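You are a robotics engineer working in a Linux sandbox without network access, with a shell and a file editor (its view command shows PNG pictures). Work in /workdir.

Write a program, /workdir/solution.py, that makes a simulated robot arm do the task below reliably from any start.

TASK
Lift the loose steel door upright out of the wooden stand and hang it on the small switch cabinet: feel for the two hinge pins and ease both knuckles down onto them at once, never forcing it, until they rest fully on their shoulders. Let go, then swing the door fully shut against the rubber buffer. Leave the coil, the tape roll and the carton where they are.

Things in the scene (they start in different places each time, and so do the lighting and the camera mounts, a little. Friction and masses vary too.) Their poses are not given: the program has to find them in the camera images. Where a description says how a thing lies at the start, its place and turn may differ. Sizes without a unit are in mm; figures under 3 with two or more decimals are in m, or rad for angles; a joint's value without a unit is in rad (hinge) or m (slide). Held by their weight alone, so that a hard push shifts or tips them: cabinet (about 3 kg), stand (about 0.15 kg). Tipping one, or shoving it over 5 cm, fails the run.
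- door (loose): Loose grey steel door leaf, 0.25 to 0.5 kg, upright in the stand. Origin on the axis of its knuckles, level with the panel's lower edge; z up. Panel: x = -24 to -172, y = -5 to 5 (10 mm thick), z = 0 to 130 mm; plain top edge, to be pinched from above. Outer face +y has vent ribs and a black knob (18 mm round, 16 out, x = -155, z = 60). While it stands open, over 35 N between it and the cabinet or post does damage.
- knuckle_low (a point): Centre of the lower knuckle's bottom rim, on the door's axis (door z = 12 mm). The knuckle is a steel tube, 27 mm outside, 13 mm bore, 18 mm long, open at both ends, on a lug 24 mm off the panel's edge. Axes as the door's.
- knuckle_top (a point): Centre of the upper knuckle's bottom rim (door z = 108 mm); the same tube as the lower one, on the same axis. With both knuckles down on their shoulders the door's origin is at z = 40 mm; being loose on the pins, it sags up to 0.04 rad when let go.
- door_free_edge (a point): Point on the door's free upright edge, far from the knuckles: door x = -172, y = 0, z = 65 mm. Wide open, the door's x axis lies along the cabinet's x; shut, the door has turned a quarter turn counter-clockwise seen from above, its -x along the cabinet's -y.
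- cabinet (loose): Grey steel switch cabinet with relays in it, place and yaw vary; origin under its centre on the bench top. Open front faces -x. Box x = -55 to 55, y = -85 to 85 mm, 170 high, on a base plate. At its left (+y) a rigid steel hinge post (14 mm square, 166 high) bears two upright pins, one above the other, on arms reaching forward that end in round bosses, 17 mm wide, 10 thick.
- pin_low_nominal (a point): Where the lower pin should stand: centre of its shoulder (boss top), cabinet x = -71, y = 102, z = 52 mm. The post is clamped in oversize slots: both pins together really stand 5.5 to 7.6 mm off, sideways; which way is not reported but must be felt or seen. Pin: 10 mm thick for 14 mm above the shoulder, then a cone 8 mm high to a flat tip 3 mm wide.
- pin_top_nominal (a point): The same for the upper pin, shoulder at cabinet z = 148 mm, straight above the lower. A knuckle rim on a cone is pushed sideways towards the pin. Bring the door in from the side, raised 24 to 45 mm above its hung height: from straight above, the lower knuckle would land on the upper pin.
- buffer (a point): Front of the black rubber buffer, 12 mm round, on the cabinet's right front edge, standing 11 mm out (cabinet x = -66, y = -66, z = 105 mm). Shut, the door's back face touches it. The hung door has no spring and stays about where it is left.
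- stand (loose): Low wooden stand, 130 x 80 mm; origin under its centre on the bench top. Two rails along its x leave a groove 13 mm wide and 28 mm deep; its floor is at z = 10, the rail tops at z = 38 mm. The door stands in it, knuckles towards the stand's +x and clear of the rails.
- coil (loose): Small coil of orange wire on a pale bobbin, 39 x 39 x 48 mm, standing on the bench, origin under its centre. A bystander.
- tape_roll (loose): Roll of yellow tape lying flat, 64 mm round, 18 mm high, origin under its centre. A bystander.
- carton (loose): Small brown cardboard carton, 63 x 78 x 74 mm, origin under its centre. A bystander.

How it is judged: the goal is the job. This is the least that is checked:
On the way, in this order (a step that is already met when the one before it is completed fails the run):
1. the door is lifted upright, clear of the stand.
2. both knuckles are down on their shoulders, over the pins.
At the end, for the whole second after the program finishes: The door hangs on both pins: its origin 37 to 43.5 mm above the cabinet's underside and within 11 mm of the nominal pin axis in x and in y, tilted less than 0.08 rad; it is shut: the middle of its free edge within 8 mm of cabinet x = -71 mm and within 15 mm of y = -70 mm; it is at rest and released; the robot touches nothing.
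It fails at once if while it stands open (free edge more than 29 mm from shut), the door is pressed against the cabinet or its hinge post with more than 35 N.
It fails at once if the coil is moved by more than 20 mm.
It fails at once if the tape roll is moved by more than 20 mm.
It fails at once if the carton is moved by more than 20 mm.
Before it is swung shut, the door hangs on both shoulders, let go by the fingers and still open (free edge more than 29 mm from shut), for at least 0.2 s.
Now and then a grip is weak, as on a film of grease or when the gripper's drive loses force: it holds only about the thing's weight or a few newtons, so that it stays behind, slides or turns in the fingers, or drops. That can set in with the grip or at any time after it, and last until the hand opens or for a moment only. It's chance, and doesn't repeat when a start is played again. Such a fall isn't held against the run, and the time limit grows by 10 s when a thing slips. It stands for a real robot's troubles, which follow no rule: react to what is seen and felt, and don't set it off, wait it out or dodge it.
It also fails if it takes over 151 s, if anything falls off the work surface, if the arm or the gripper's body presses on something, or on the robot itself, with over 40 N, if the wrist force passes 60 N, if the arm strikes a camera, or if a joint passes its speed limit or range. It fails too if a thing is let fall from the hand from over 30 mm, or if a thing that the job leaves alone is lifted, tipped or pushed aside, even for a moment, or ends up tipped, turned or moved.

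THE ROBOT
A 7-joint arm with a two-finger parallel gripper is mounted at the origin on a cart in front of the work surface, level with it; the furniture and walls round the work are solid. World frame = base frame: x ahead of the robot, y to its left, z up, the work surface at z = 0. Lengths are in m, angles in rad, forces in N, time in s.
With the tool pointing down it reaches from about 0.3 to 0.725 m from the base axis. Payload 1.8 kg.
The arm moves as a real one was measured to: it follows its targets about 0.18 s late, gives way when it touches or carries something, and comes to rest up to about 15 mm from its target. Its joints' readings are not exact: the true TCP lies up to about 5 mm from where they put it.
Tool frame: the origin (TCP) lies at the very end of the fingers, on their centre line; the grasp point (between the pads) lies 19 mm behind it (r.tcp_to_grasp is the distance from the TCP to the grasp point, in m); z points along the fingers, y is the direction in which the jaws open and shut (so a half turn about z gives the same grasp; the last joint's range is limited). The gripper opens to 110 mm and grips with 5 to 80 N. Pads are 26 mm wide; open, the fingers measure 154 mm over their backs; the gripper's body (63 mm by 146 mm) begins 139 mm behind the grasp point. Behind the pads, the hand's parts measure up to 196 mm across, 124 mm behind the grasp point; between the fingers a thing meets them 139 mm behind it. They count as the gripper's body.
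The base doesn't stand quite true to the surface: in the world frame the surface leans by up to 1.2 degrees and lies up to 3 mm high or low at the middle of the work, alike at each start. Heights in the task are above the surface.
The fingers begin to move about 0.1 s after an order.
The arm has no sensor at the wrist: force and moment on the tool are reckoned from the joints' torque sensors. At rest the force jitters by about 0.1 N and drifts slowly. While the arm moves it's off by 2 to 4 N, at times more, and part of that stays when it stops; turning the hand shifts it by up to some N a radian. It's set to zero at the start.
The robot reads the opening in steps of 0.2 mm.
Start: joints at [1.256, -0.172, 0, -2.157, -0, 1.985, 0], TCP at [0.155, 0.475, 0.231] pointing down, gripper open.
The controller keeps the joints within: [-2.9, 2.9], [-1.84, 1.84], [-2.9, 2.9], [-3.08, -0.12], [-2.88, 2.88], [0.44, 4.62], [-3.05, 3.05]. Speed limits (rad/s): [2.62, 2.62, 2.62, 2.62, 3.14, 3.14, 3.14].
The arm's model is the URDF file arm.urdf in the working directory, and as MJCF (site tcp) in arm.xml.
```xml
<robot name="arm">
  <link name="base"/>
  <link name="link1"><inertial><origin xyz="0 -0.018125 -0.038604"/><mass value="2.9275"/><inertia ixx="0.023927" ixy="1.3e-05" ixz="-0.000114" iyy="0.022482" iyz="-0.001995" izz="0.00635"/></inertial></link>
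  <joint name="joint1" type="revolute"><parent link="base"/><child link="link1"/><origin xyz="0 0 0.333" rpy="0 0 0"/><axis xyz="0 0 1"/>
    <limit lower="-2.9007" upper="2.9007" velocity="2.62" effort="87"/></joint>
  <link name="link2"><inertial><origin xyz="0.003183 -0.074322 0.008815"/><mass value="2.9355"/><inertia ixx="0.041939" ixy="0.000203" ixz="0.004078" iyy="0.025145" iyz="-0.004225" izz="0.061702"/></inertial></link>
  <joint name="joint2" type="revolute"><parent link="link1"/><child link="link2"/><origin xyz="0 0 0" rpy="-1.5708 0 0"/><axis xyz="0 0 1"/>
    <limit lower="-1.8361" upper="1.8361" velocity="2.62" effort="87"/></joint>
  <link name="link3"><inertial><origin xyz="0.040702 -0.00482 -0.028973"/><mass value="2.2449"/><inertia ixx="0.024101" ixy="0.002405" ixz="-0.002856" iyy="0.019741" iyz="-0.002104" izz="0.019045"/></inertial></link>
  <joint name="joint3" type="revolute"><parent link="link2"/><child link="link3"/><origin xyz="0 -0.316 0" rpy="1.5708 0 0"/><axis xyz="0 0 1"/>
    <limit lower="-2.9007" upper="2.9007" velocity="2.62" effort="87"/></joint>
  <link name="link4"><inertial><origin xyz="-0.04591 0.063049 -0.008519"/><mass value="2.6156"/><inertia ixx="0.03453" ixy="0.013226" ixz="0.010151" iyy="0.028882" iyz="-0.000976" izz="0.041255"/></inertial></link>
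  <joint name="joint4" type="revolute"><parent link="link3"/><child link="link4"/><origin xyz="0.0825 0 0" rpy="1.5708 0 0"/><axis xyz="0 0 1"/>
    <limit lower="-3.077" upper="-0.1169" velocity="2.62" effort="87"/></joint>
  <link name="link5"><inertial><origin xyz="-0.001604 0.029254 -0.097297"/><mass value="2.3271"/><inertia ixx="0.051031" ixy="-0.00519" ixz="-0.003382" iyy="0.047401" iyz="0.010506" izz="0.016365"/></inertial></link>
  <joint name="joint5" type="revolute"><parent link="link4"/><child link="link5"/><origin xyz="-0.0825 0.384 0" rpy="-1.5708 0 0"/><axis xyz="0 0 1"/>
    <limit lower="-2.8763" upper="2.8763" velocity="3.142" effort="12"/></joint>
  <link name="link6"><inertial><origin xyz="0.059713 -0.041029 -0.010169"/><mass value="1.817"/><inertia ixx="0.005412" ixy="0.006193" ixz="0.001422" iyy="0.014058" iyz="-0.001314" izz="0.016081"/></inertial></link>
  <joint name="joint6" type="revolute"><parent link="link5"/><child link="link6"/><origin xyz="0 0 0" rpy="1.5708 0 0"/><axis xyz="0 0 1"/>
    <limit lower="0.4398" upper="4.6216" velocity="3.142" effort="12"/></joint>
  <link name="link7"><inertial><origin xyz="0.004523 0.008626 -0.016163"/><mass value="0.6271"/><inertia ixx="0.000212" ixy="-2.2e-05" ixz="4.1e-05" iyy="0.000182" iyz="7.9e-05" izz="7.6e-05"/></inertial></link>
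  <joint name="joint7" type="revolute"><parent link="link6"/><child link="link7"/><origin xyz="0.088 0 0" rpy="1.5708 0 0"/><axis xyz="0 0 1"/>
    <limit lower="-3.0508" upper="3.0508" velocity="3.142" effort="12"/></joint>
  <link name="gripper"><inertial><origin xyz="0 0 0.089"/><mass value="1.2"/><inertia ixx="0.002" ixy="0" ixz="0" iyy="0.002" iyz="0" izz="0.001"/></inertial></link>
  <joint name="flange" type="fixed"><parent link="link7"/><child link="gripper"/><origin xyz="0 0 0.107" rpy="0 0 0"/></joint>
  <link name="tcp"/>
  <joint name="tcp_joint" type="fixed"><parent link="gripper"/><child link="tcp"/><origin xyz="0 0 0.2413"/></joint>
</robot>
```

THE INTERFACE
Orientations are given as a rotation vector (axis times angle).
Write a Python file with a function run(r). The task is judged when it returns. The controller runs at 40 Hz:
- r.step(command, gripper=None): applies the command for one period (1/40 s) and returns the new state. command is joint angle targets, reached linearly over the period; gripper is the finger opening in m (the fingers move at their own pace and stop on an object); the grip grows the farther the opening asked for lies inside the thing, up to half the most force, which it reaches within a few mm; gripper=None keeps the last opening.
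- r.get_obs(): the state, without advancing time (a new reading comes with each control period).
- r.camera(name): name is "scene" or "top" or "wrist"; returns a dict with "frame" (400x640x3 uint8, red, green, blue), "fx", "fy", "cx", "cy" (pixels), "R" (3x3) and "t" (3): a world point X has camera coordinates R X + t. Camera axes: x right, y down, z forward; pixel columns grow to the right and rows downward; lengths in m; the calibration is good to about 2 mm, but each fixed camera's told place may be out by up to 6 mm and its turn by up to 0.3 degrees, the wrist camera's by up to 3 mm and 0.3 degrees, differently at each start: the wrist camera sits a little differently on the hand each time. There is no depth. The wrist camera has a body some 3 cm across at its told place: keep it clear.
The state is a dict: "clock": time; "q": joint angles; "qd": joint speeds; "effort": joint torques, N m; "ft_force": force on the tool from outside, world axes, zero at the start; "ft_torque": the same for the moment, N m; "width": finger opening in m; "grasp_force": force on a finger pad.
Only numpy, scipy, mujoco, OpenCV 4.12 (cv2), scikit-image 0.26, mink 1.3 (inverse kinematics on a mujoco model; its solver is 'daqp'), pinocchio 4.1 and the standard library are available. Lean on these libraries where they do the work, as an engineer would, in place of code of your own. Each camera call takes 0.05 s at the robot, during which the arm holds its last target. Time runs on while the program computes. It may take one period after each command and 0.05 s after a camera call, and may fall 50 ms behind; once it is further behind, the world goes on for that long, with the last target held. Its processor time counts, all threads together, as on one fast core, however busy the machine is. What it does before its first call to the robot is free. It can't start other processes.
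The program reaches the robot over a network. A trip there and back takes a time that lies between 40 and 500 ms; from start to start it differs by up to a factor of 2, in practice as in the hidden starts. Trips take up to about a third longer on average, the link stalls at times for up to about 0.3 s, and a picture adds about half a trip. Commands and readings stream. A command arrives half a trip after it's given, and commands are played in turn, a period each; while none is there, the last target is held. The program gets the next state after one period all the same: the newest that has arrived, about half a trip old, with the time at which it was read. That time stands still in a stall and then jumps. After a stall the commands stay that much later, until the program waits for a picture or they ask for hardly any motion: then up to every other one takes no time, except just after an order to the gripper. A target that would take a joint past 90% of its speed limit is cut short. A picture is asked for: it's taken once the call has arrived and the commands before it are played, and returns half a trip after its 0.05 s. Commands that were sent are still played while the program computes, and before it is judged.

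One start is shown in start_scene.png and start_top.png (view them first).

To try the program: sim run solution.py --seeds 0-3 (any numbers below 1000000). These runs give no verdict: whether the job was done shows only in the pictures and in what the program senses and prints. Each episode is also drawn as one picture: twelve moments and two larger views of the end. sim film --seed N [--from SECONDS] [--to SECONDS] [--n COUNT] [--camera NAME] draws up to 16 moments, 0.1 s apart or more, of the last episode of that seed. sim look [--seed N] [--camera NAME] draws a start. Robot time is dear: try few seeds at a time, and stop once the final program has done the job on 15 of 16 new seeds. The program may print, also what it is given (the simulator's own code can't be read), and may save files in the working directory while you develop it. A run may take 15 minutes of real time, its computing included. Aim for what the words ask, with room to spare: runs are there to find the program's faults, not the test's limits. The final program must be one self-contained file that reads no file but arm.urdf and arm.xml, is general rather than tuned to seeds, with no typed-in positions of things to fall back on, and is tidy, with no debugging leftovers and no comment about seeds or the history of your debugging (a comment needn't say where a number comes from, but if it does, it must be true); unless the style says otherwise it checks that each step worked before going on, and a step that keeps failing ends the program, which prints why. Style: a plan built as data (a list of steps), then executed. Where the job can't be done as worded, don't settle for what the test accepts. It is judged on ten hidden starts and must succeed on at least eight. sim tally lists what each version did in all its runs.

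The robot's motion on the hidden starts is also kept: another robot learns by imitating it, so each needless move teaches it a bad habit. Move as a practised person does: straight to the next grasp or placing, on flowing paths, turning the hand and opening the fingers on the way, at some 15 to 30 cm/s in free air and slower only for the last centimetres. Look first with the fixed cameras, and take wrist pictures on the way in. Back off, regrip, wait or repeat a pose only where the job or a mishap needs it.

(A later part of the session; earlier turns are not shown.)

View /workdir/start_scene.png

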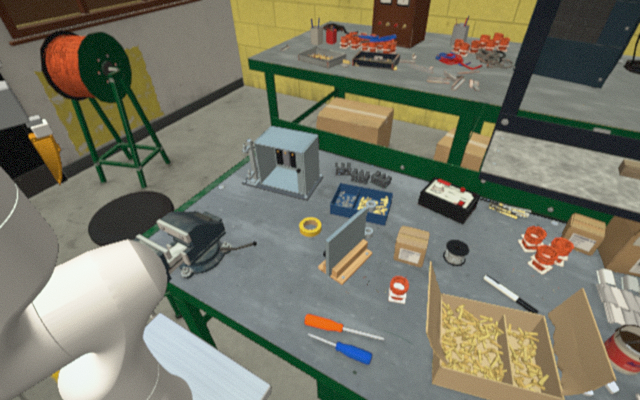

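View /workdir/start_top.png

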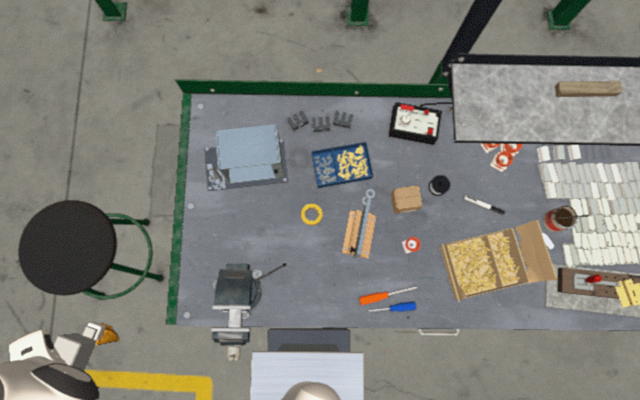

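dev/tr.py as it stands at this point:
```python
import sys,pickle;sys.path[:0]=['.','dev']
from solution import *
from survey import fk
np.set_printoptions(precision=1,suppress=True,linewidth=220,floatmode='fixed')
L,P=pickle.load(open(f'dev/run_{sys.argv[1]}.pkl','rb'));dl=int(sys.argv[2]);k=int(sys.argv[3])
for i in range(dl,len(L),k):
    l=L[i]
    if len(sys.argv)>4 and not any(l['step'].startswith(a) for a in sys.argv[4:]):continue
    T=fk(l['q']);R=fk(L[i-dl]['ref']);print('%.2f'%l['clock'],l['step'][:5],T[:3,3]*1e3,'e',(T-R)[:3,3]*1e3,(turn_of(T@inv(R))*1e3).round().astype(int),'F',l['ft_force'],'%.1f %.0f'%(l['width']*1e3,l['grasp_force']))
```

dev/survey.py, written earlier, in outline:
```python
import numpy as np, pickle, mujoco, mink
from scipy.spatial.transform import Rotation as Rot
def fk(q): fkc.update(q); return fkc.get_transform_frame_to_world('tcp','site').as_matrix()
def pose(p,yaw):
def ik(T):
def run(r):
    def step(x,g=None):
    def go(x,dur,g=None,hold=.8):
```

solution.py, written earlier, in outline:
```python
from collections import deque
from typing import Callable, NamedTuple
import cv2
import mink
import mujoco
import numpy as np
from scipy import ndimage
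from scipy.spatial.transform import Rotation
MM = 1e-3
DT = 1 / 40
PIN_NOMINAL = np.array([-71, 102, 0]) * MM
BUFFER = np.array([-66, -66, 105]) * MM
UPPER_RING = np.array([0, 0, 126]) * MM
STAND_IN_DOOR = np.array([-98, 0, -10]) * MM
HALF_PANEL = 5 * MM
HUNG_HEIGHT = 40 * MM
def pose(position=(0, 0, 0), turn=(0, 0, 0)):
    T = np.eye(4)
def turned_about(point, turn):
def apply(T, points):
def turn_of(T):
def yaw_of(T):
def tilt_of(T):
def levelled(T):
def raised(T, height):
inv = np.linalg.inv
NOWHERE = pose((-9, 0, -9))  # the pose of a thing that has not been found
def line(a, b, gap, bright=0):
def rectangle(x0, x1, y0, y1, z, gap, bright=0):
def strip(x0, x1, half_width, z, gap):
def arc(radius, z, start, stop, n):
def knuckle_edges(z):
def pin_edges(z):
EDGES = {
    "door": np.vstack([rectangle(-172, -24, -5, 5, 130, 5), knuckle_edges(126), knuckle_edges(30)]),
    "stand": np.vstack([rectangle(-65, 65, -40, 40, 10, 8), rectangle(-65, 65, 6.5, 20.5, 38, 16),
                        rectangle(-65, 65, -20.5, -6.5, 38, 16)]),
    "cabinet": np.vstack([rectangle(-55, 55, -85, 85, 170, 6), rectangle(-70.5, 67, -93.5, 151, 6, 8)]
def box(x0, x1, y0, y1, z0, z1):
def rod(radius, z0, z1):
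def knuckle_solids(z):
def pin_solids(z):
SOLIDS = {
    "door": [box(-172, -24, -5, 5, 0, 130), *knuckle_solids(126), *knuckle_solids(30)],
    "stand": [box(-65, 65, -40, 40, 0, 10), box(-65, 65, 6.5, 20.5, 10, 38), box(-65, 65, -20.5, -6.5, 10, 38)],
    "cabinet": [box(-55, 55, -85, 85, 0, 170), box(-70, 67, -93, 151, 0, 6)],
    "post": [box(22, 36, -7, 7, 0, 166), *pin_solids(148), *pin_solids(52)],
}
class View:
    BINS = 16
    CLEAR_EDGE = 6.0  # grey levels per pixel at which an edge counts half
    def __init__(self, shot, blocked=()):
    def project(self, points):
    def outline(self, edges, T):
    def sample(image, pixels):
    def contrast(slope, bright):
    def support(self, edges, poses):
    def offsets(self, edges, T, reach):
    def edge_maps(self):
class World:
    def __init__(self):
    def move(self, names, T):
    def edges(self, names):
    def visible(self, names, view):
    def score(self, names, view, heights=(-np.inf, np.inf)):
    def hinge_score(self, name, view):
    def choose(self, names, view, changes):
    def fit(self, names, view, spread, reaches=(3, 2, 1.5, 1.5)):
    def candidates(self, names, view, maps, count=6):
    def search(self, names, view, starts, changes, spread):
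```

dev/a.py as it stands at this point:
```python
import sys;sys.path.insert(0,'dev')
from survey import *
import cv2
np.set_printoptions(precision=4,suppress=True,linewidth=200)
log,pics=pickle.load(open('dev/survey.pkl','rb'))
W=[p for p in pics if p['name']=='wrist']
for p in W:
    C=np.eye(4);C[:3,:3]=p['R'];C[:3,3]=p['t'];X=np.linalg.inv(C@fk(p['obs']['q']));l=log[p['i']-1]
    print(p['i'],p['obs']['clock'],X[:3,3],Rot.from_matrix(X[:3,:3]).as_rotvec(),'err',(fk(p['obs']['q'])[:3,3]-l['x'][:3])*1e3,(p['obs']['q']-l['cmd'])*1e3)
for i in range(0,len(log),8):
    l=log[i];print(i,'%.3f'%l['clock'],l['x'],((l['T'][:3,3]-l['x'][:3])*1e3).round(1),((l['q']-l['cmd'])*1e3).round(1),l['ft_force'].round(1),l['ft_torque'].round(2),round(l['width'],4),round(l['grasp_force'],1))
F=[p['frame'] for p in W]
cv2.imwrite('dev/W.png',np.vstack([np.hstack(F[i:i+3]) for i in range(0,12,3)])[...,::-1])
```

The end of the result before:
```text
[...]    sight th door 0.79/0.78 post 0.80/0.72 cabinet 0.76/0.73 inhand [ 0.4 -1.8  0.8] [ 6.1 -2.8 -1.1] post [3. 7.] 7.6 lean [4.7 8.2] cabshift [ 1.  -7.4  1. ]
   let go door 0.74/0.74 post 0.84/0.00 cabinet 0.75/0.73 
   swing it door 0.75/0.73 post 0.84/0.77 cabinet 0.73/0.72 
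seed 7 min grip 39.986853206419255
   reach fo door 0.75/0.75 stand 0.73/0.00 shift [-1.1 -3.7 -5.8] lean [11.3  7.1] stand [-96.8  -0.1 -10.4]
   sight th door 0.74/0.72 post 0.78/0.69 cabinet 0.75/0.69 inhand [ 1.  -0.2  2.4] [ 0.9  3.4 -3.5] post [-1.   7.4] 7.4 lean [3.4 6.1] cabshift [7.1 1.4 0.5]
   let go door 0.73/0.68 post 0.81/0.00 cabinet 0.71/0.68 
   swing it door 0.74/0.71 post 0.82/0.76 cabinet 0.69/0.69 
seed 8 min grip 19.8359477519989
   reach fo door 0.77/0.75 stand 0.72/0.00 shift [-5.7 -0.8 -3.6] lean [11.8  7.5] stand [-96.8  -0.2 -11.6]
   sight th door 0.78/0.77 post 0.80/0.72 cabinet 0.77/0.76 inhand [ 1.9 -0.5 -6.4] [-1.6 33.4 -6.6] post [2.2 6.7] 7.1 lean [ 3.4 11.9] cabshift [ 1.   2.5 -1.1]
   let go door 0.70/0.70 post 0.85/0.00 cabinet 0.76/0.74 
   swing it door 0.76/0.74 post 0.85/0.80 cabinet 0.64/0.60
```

```bash
cd /workdir; python3 dev/tr.py 1 22 3 carry | cut -c1-120; python3 dev/tr.py 8 16 3 carry; sim tally; ls pics
```

View /workdir/dev/Z.png

```text
7.20 carry [ 489.1 -211.4   93.6] e [-0.3  0.3 -1.2] [0 0 1] F [-2.2  1.8  0.0] 8.1 40
7.28 carry [ 489.1 -211.4   93.6] e [-0.3  0.3 -1.2] [0 0 1] F [-2.2  1.9  0.0] 8.1 40
7.35 carry [ 489.1 -211.4   93.6] e [-0.3  0.3 -1.2] [0 0 1] F [-2.3  1.8  0.1] 8.1 40
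7.42 carry [ 489.1 -211.4   93.6] e [-0.3  0.3 -1.2] [0 0 1] F [-2.3  1.8  0.1] 8.1 40
7.50 carry [ 489.1 -211.4   93.6] e [-0.3  0.3 -1.2] [0 0 1] F [-2.3  1.9  0.1] 8.1 40
7.58 carry [ 489.1 -211.4   93.6] e [-0.3  0.3 -1.2] [0 0 1] F [-2.3  1.8  0.1] 8.1 40
7.65 carry [ 489.1 -211.4   93.6] e [-0.3  0.3 -1.2] [0 0 1] F [-2.3  1.9  0.1] 8.1 40
7.72 carry [ 489.1 -211.4   93.6] e [-0.3  0.3 -1.2] [0 0 1] F [-2.5  2.0  0.1] 8.1 40
7.80 carry [ 489.2 -211.4   93.9] e [-0.2  0.3 -1.5] [0 0 1] F [-2.6  1.9 -3.4] 8.1 40
7.88 carry [ 489.0 -211.4   95.1] e [-0.4  0.3 -2.2] [0 0 0] F [-2.2  1.6 -5.3] 8.1 40
7.95 carry [ 488.5 -211.2   99.5] e [-0.9  0.5 -2.6] [0 1 0] F [-2.0  0.5 -5.7] 8.1 40
8.03 carry [ 488.2 -211.2  107.8] e [-1.2  0.4 -2.0] [1 2 0] F [-2.1  0.7 -6.1] 8.1 40
8.10 carry [ 488.2 -211.3  119.7] e [-1.1  0.2 -0.9] [0 2 0] F [-2.9  1.1 -5.0] 8.1 40
8.18 carry [ 488.4 -211.6  133.7] e [-0.8 -0.1  0.5] [-1  1 -1] F [-2.1  1.3 -4.3] 8.1 40
8.25 carry [ 488.6 -211.6  148.3] e [-0.6 -0.2  1.8] [-1  0 -1] F [-4.2  2.1 -4.6] 8.1 40
8.32 carry [ 488.7 -210.7  162.0] e [-0.5 -0.3  2.6] [-1 -1  0] F [-2.8 -0.5 -3.7] 8.1 40
8.40 carry [ 489.1 -207.0  173.4] e [-0.4 -0.3  3.0] [-1 -1  0] F [-3.7 -0.6 -3.1] 8.4 32
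8.47 carry [ 490.2 -198.9  181.9] e [ 0.1 -0.2  3.2] [-2 -2  2] F [-5.2 -1.0 -2.9] 8.1 40
8.55 carry [ 491.4 -185.1  186.4] e [0.5 0.4 3.0] [-1  0  5] F [-3.7 -1.9 -1.7] 8.1 40
8.62 carry [ 493.2 -166.2  187.4] e [1.1 1.4 2.5] [-1  1  7] F [-3.3 -0.2 -2.0] 8.1 40
8.70 carry [ 494.1 -143.5  185.8] e [0.4 3.1 1.3] [0 4 8] F [-3.4 -0.8 -3.6] 8.1 40
8.78 carry [ 495.4 -119.8  183.3] e [0.2 4.5 0.1] [1 5 9] F [-2.7  1.4 -4.3] 8.1 40
8.85 carry [496.9 -96.7 181.0] e [ 0.2  5.3 -0.9] [1 4 9] F [-3.0  0.6 -3.1] 8.1 40
8.93 carry [498.5 -74.2 179.1] e [ 0.2  5.3 -1.4] [1 3 9] F [-2.6  0.1 -4.3] 8.1 40
9.00 carry [500.0 -52.2 177.6] e [ 0.1  5.0 -1.5] [0 3 9] F [-2.7  0.2 -4.5] 8.1 40
9.07 carry [501.5 -30.2 176.3] e [ 0.1  4.5 -1.4] [0 2 8] F [-1.7 -1.3 -4.9] 8.1 40
9.15 carry [502.7  -8.3 175.5] e [-0.3  4.0 -0.8] [0 1 8] F [-2.2 -1.4 -3.0] 8.1 40
9.22 carry [503.7  13.8 174.5] e [-0.8  3.7 -0.5] [0 0 8] F [-2.2  0.6 -3.7] 8.1 40
9.30 carry [504.8  36.0 173.0] e [-1.3  3.4 -0.5] [0 0 7] F [-2.8  1.2 -4.4] 8.1 40
9.38 carry [506.3  58.1 171.6] e [-1.4  3.2 -0.5] [0 0 7] F [-2.7 -1.2 -4.4] 8.1 40
9.45 carry [508.3  80.3 170.2] e [-1.0  3.0 -0.5] [0 0 7] F [-1.5 -1.1 -3.8] 8.1 40
9.53 carry [510.3 102.6 168.8] e [-0.5  2.8 -0.6] [0 0 7] F [-2.3  0.6 -3.7] 8.1 40
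6.47 carry [ 453.9 -201.2   94.1] e [-0.2  0.5 -1.3] [1 0 0] F [ 0.2  2.6 -0.4] 8.1 40
6.54 carry [ 453.9 -201.1   94.1] e [-0.2  0.5 -1.3] [1 0 0] F [ 0.3  2.4 -0.3] 8.1 40
6.62 carry [ 453.9 -201.2   94.1] e [-0.2  0.5 -1.3] [1 0 0] F [ 0.2  2.5 -0.3] 8.1 40
6.69 carry [ 453.9 -201.1   94.1] e [-0.2  0.5 -1.3] [1 0 0] F [ 0.2  2.5 -0.4] 8.1 40
6.77 carry [ 453.9 -201.1   94.1] e [-0.2  0.5 -1.3] [1 0 0] F [ 0.3  2.4 -0.4] 8.1 40
6.84 carry [ 453.9 -201.2   94.1] e [-0.2  0.5 -1.3] [1 0 0] F [ 0.1  2.5 -0.4] 8.1 40
6.92 carry [ 454.0 -201.2   94.2] e [-0.2  0.5 -1.5] [0 0 0] F [ 0.1  2.3 -3.0] 8.1 40
6.99 carry [ 454.1 -201.2   95.3] e [-0.0  0.4 -1.8] [ 0 -1  0] F [ 0.1  2.7 -4.6] 8.1 40
7.07 carry [ 454.0 -201.2   99.1] e [-0.2  0.4 -1.7] [ 0 -1  0] F [-0.5  3.9 -6.1] 8.1 40
7.14 carry [ 453.9 -201.3  106.9] e [-0.2  0.3 -0.7] [ 0 -1  0] F [-0.8  3.9 -5.6] 8.1 40
7.22 carry [ 454.1 -201.5  118.2] e [-0.0  0.0  0.9] [-1 -1 -1] F [-0.3  3.8 -4.8] 8.1 40
7.29 carry [ 454.3 -201.8  131.9] e [ 0.2 -0.3  2.5] [-2 -2 -1] F [-1.5  4.6 -5.7] 8.1 40
7.37 carry [ 454.4 -201.8  146.5] e [ 0.4 -0.5  3.8] [-2 -3 -1] F [-1.5  2.0 -3.9] 8.1 40
7.44 carry [ 454.5 -201.2  160.5] e [ 0.5 -0.4  4.7] [-2 -4 -1] F [-1.0  3.1 -2.5] 8.1 40
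7.52 carry [ 454.9 -198.5  172.6] e [ 0.5 -0.3  5.0] [-2 -4  1] F [-1.0  2.8 -1.8] 8.1 40
7.59 carry [ 455.7 -191.8  181.7] e [ 0.6 -0.0  4.8] [-2 -4  3] F [-0.7  2.0 -1.3] 8.1 40
7.67 carry [ 457.4 -179.9  187.3] e [0.9 0.4 4.5] [-2 -4  4] F [-1.5  2.0 -1.3] 8.9 22
7.74 carry [ 460.3 -162.7  189.7] e [1.7 1.1 4.4] [-2 -3  4] F [-0.4  2.3 -1.3] 8.1 40
7.82 carry [ 462.7 -141.2  188.8] e [1.6 2.5 3.4] [-1 -1  5] F [-0.1  2.2 -1.4] 8.1 40
7.89 carry [ 464.9 -117.7  186.5] e [1.0 4.1 2.3] [0 1 5] F [-0.5  2.8 -3.0] 8.1 40
7.97 carry [467.7 -94.6 184.2] e [1.0 4.9 1.4] [1 1 5] F [-0.9  3.0 -2.7] 8.1 40
8.04 carry [470.7 -72.2 182.3] e [1.1 5.0 0.8] [0 0 5] F [-1.2  1.8 -2.8] 8.1 40
8.12 carry [473.4 -50.2 180.9] e [1.1 4.7 0.8] [ 0 -1  5] F [-1.4  2.5 -3.6] 8.1 40
8.19 carry [475.8 -28.3 180.0] e [0.7 4.3 1.3] [ 0 -2  4] F [-0.4  2.2 -2.7] 8.1 40
8.27 carry [478.1  -6.4 178.8] e [0.2 4.0 1.5] [ 0 -3  4] F [-0.7  3.4 -3.8] 8.1 40
8.34 carry [480.5  15.6 177.4] e [-0.2  3.7  1.4] [ 0 -3  4] F [-0.5  2.8 -3.3] 8.1 40
8.42 carry [483.4  37.6 176.1] e [-0.1  3.4  1.5] [ 0 -3  4] F [-0.6  3.1 -3.4] 8.1 40
8.49 carry [486.7  59.7 174.8] e [0.3 3.2 1.5] [ 0 -3  3] F [-1.3  3.6 -2.9] 8.1 40
8.57 carry [490.0  81.8 173.4] e [0.8 3.1 1.5] [ 0 -3  3] F [-1.9  1.5 -3.6] 8.1 40
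8.64 carry [493.1 104.0 171.9] e [1.1 3.0 1.5] [ 1 -3  3] F [-0.6  2.8 -3.0] 8.1 40
8.72 carry [496.2 126.2 170.5] e [1.3 2.9 1.4] [ 1 -3  3] F [-0.4  3.0 -3.5] 8.1 40
8.79 carry [499.1 148.2 169.1] e [1.5 2.8 1.4] [ 1 -3  3] F [-1.3  2.6 -3.0] 8.1 40
8.87 carry [501.9 169.3 167.9] e [1.7 3.0 1.4] [ 1 -3  3] F [-0.9  5.3 -3.8] 8.1 40
version 1, dev/snap.py: 4 runs, on seeds 0-3; peak wrist force 0 N, highest fall 0 mm, largest shift of a thing to be left alone 0 mm
version 2, dev/survey.py: 1 runs, on seeds 0; peak wrist force 5 N, highest fall 0 mm, largest shift of a thing to be left alone 0 mm
version 3, dev/ident2.py: 1 runs, on seeds 1; peak wrist force 1 N, highest fall 0 mm, largest shift of a thing to be left alone 0 mm
version 4, dev/traced.py: 1 runs, on seeds 0; peak wrist force 5 N, highest fall 0 mm, largest shift of a thing to be left alone 0 mm
version 5, dev/traced.py: 8 runs, on seeds 1-8; peak wrist force 6 N, highest fall 0 mm, largest shift of a thing to be left alone 0 mm
The program as it stands hasn't run.
film_15_1.png
film_15_2.png
film_15_3.png
film_15_4.png
film_15_5.png
film_15_6.png
film_15_7.png
film_15_8.png
film_5_0.png
film_6_1.png
film_7_0.png
look_1.png
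look_2.png
```

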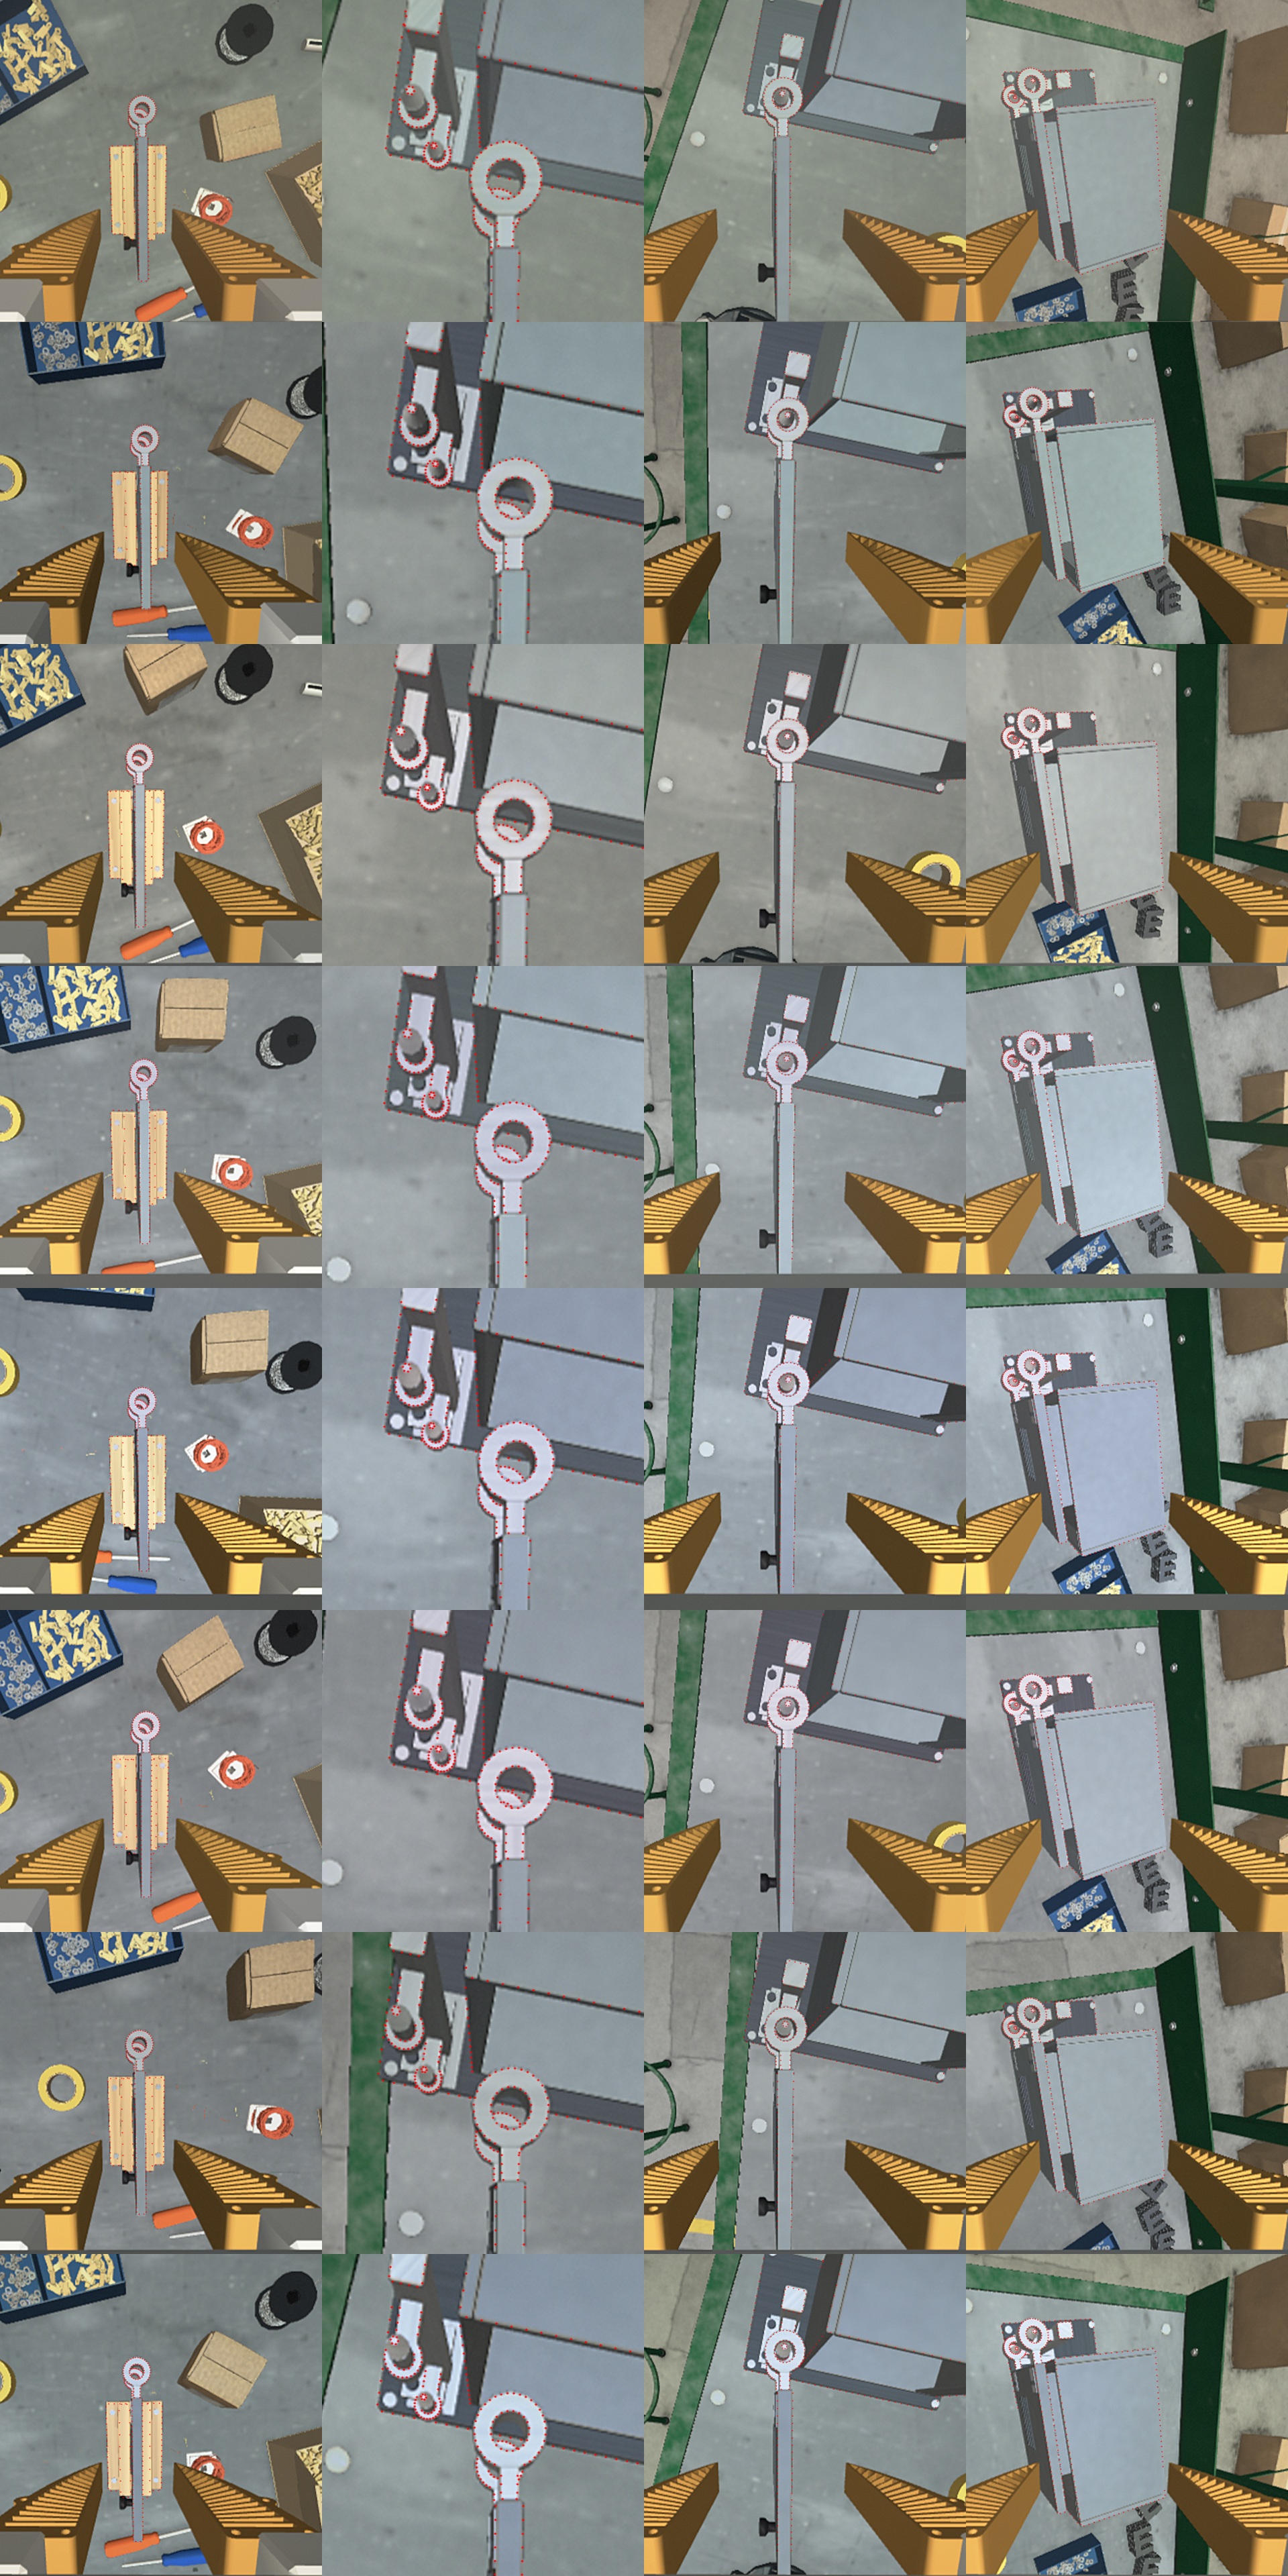

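```bash
cd /workdir; cat > dev/t5.py <<'E'
import sys,pickle,glob;sys.path[:0]=['.','dev']
from solution import *
from survey import fk
np.set_printoptions(precision=2,suppress=True,linewidth=220)
base=EDGES['cabinet']
for f in sorted(glob.glob('dev/run_*.pkl')):
    L,P=pickle.load(open(f,'rb'));top,scene=View(P[0]),View(P[1]);maps=top.edge_maps();ar=range(-20,21,4);out=f
    for names,E in ((['cabinet'],base),(['cabinet'],np.vstack([base,line((-55,78,10),(-55,-78,10),6,1)])),(['stand','door'],base)):
        EDGES['cabinet']=E;w=World();w.poses['door']=w.poses['stand']@pose(-STAND_IN_DOOR);R=[]
        for c in w.candidates(names,top,maps):
            a=w.search(names,top,[c],shifts([0],[0]),ON_BENCH);b=w.search(names,scene,[w.poses[names[0]]],shifts(ar,ar),ON_BENCH);R.append((a,b,np.linalg.norm((w.poses[names[0]]-P[0]['poses'][names[0]])[:3,3])))
        R=np.array(R);m=R[:,:2].mean(1);i=m.argmax();out+=f' | rank {i} {R[i,:2]} false {m[R[:,2]>.025].max():.2f}'
    p=[p for p in P if p['step']=='let go']
    if p:
        p=p[0];v=View(p);out+=' floor '+str(np.array([np.median(v.offsets(line((-55,70,z),(-55,-20,z),6,1),p['poses']['cabinet'],3)[1]) for z in (6,10,14)]))
    print(out)
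log,pics=pickle.load(open('dev/survey.pkl','rb'));W=[p for p in pics if p['name']=='wrist']
L,P=pickle.load(open('dev/run_0.pkl','rb'))
for i,a in ((1,.2),(2,1.56),(1,1.56)):
    p=W[i];w=World();w.poses.update(P[-1]['poses']);v=View(p,hand_hulls(fk(p['obs']['q']),.11))
    print('absent',w.search(['door'],v,[w.poses['post']@pose((0,0,.04),(0,0,a))],np.array([pose(turn=(0,0,a)) for a in np.arange(-.6,.6,.01)]),LOOSE))
E
python3 dev/t5.py
```

```text
dev/run_0.pkl | rank 0 [0.57 0.67] false 0.43 | rank 0 [0.58 0.66] false 0.39 | rank 0 [0.74 0.74] false 0.42 floor [1.56 1.07 0.56]
dev/run_1.pkl | rank 2 [0.51 0.66] false 0.42 | rank 1 [0.52 0.63] false 0.40 | rank 0 [0.73 0.71] false 0.39 floor [2.11 1.51 0.97]
dev/run_2.pkl | rank 0 [0.59 0.71] false 0.44 | rank 0 [0.59 0.7 ] false 0.40 | rank 0 [0.73 0.75] false 0.38 floor [1.58 1.07 0.56]
dev/run_3.pkl | rank 0 [0.57 0.68] false 0.42 | rank 0 [0.59 0.68] false 0.36 | rank 0 [0.75 0.73] false 0.39 floor [1.72 1.18 0.62]
dev/run_4.pkl | rank 0 [0.57 0.68] false 0.44 | rank 0 [0.58 0.67] false 0.42 | rank 0 [0.72 0.73] false 0.40 floor [1.15 0.85 0.15]
dev/run_5.pkl | rank 2 [0.52 0.69] false 0.44 | rank 1 [0.53 0.68] false 0.43 | rank 0 [0.73 0.73] false 0.39 floor [1.26 0.79 0.35]
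dev/run_6.pkl | rank 0 [0.53 0.66] false 0.40 | rank 0 [0.54 0.65] false 0.39 | rank 0 [0.68 0.7 ] false 0.39 floor [1.28 0.84 0.41]
dev/run_7.pkl | rank 0 [0.54 0.66] false 0.42 | rank 0 [0.55 0.66] false 0.41 | rank 0 [0.72 0.71] false 0.39 floor [1.47 0.88 0.2 ]
dev/run_8.pkl | rank 0 [0.55 0.67] false 0.42 | rank 0 [0.57 0.66] false 0.42 | rank 0 [0.75 0.72] false 0.40 floor [1.6  1.04 0.47]
absent 0.27851605
absent 0.28916433
absent 0.3786796
```

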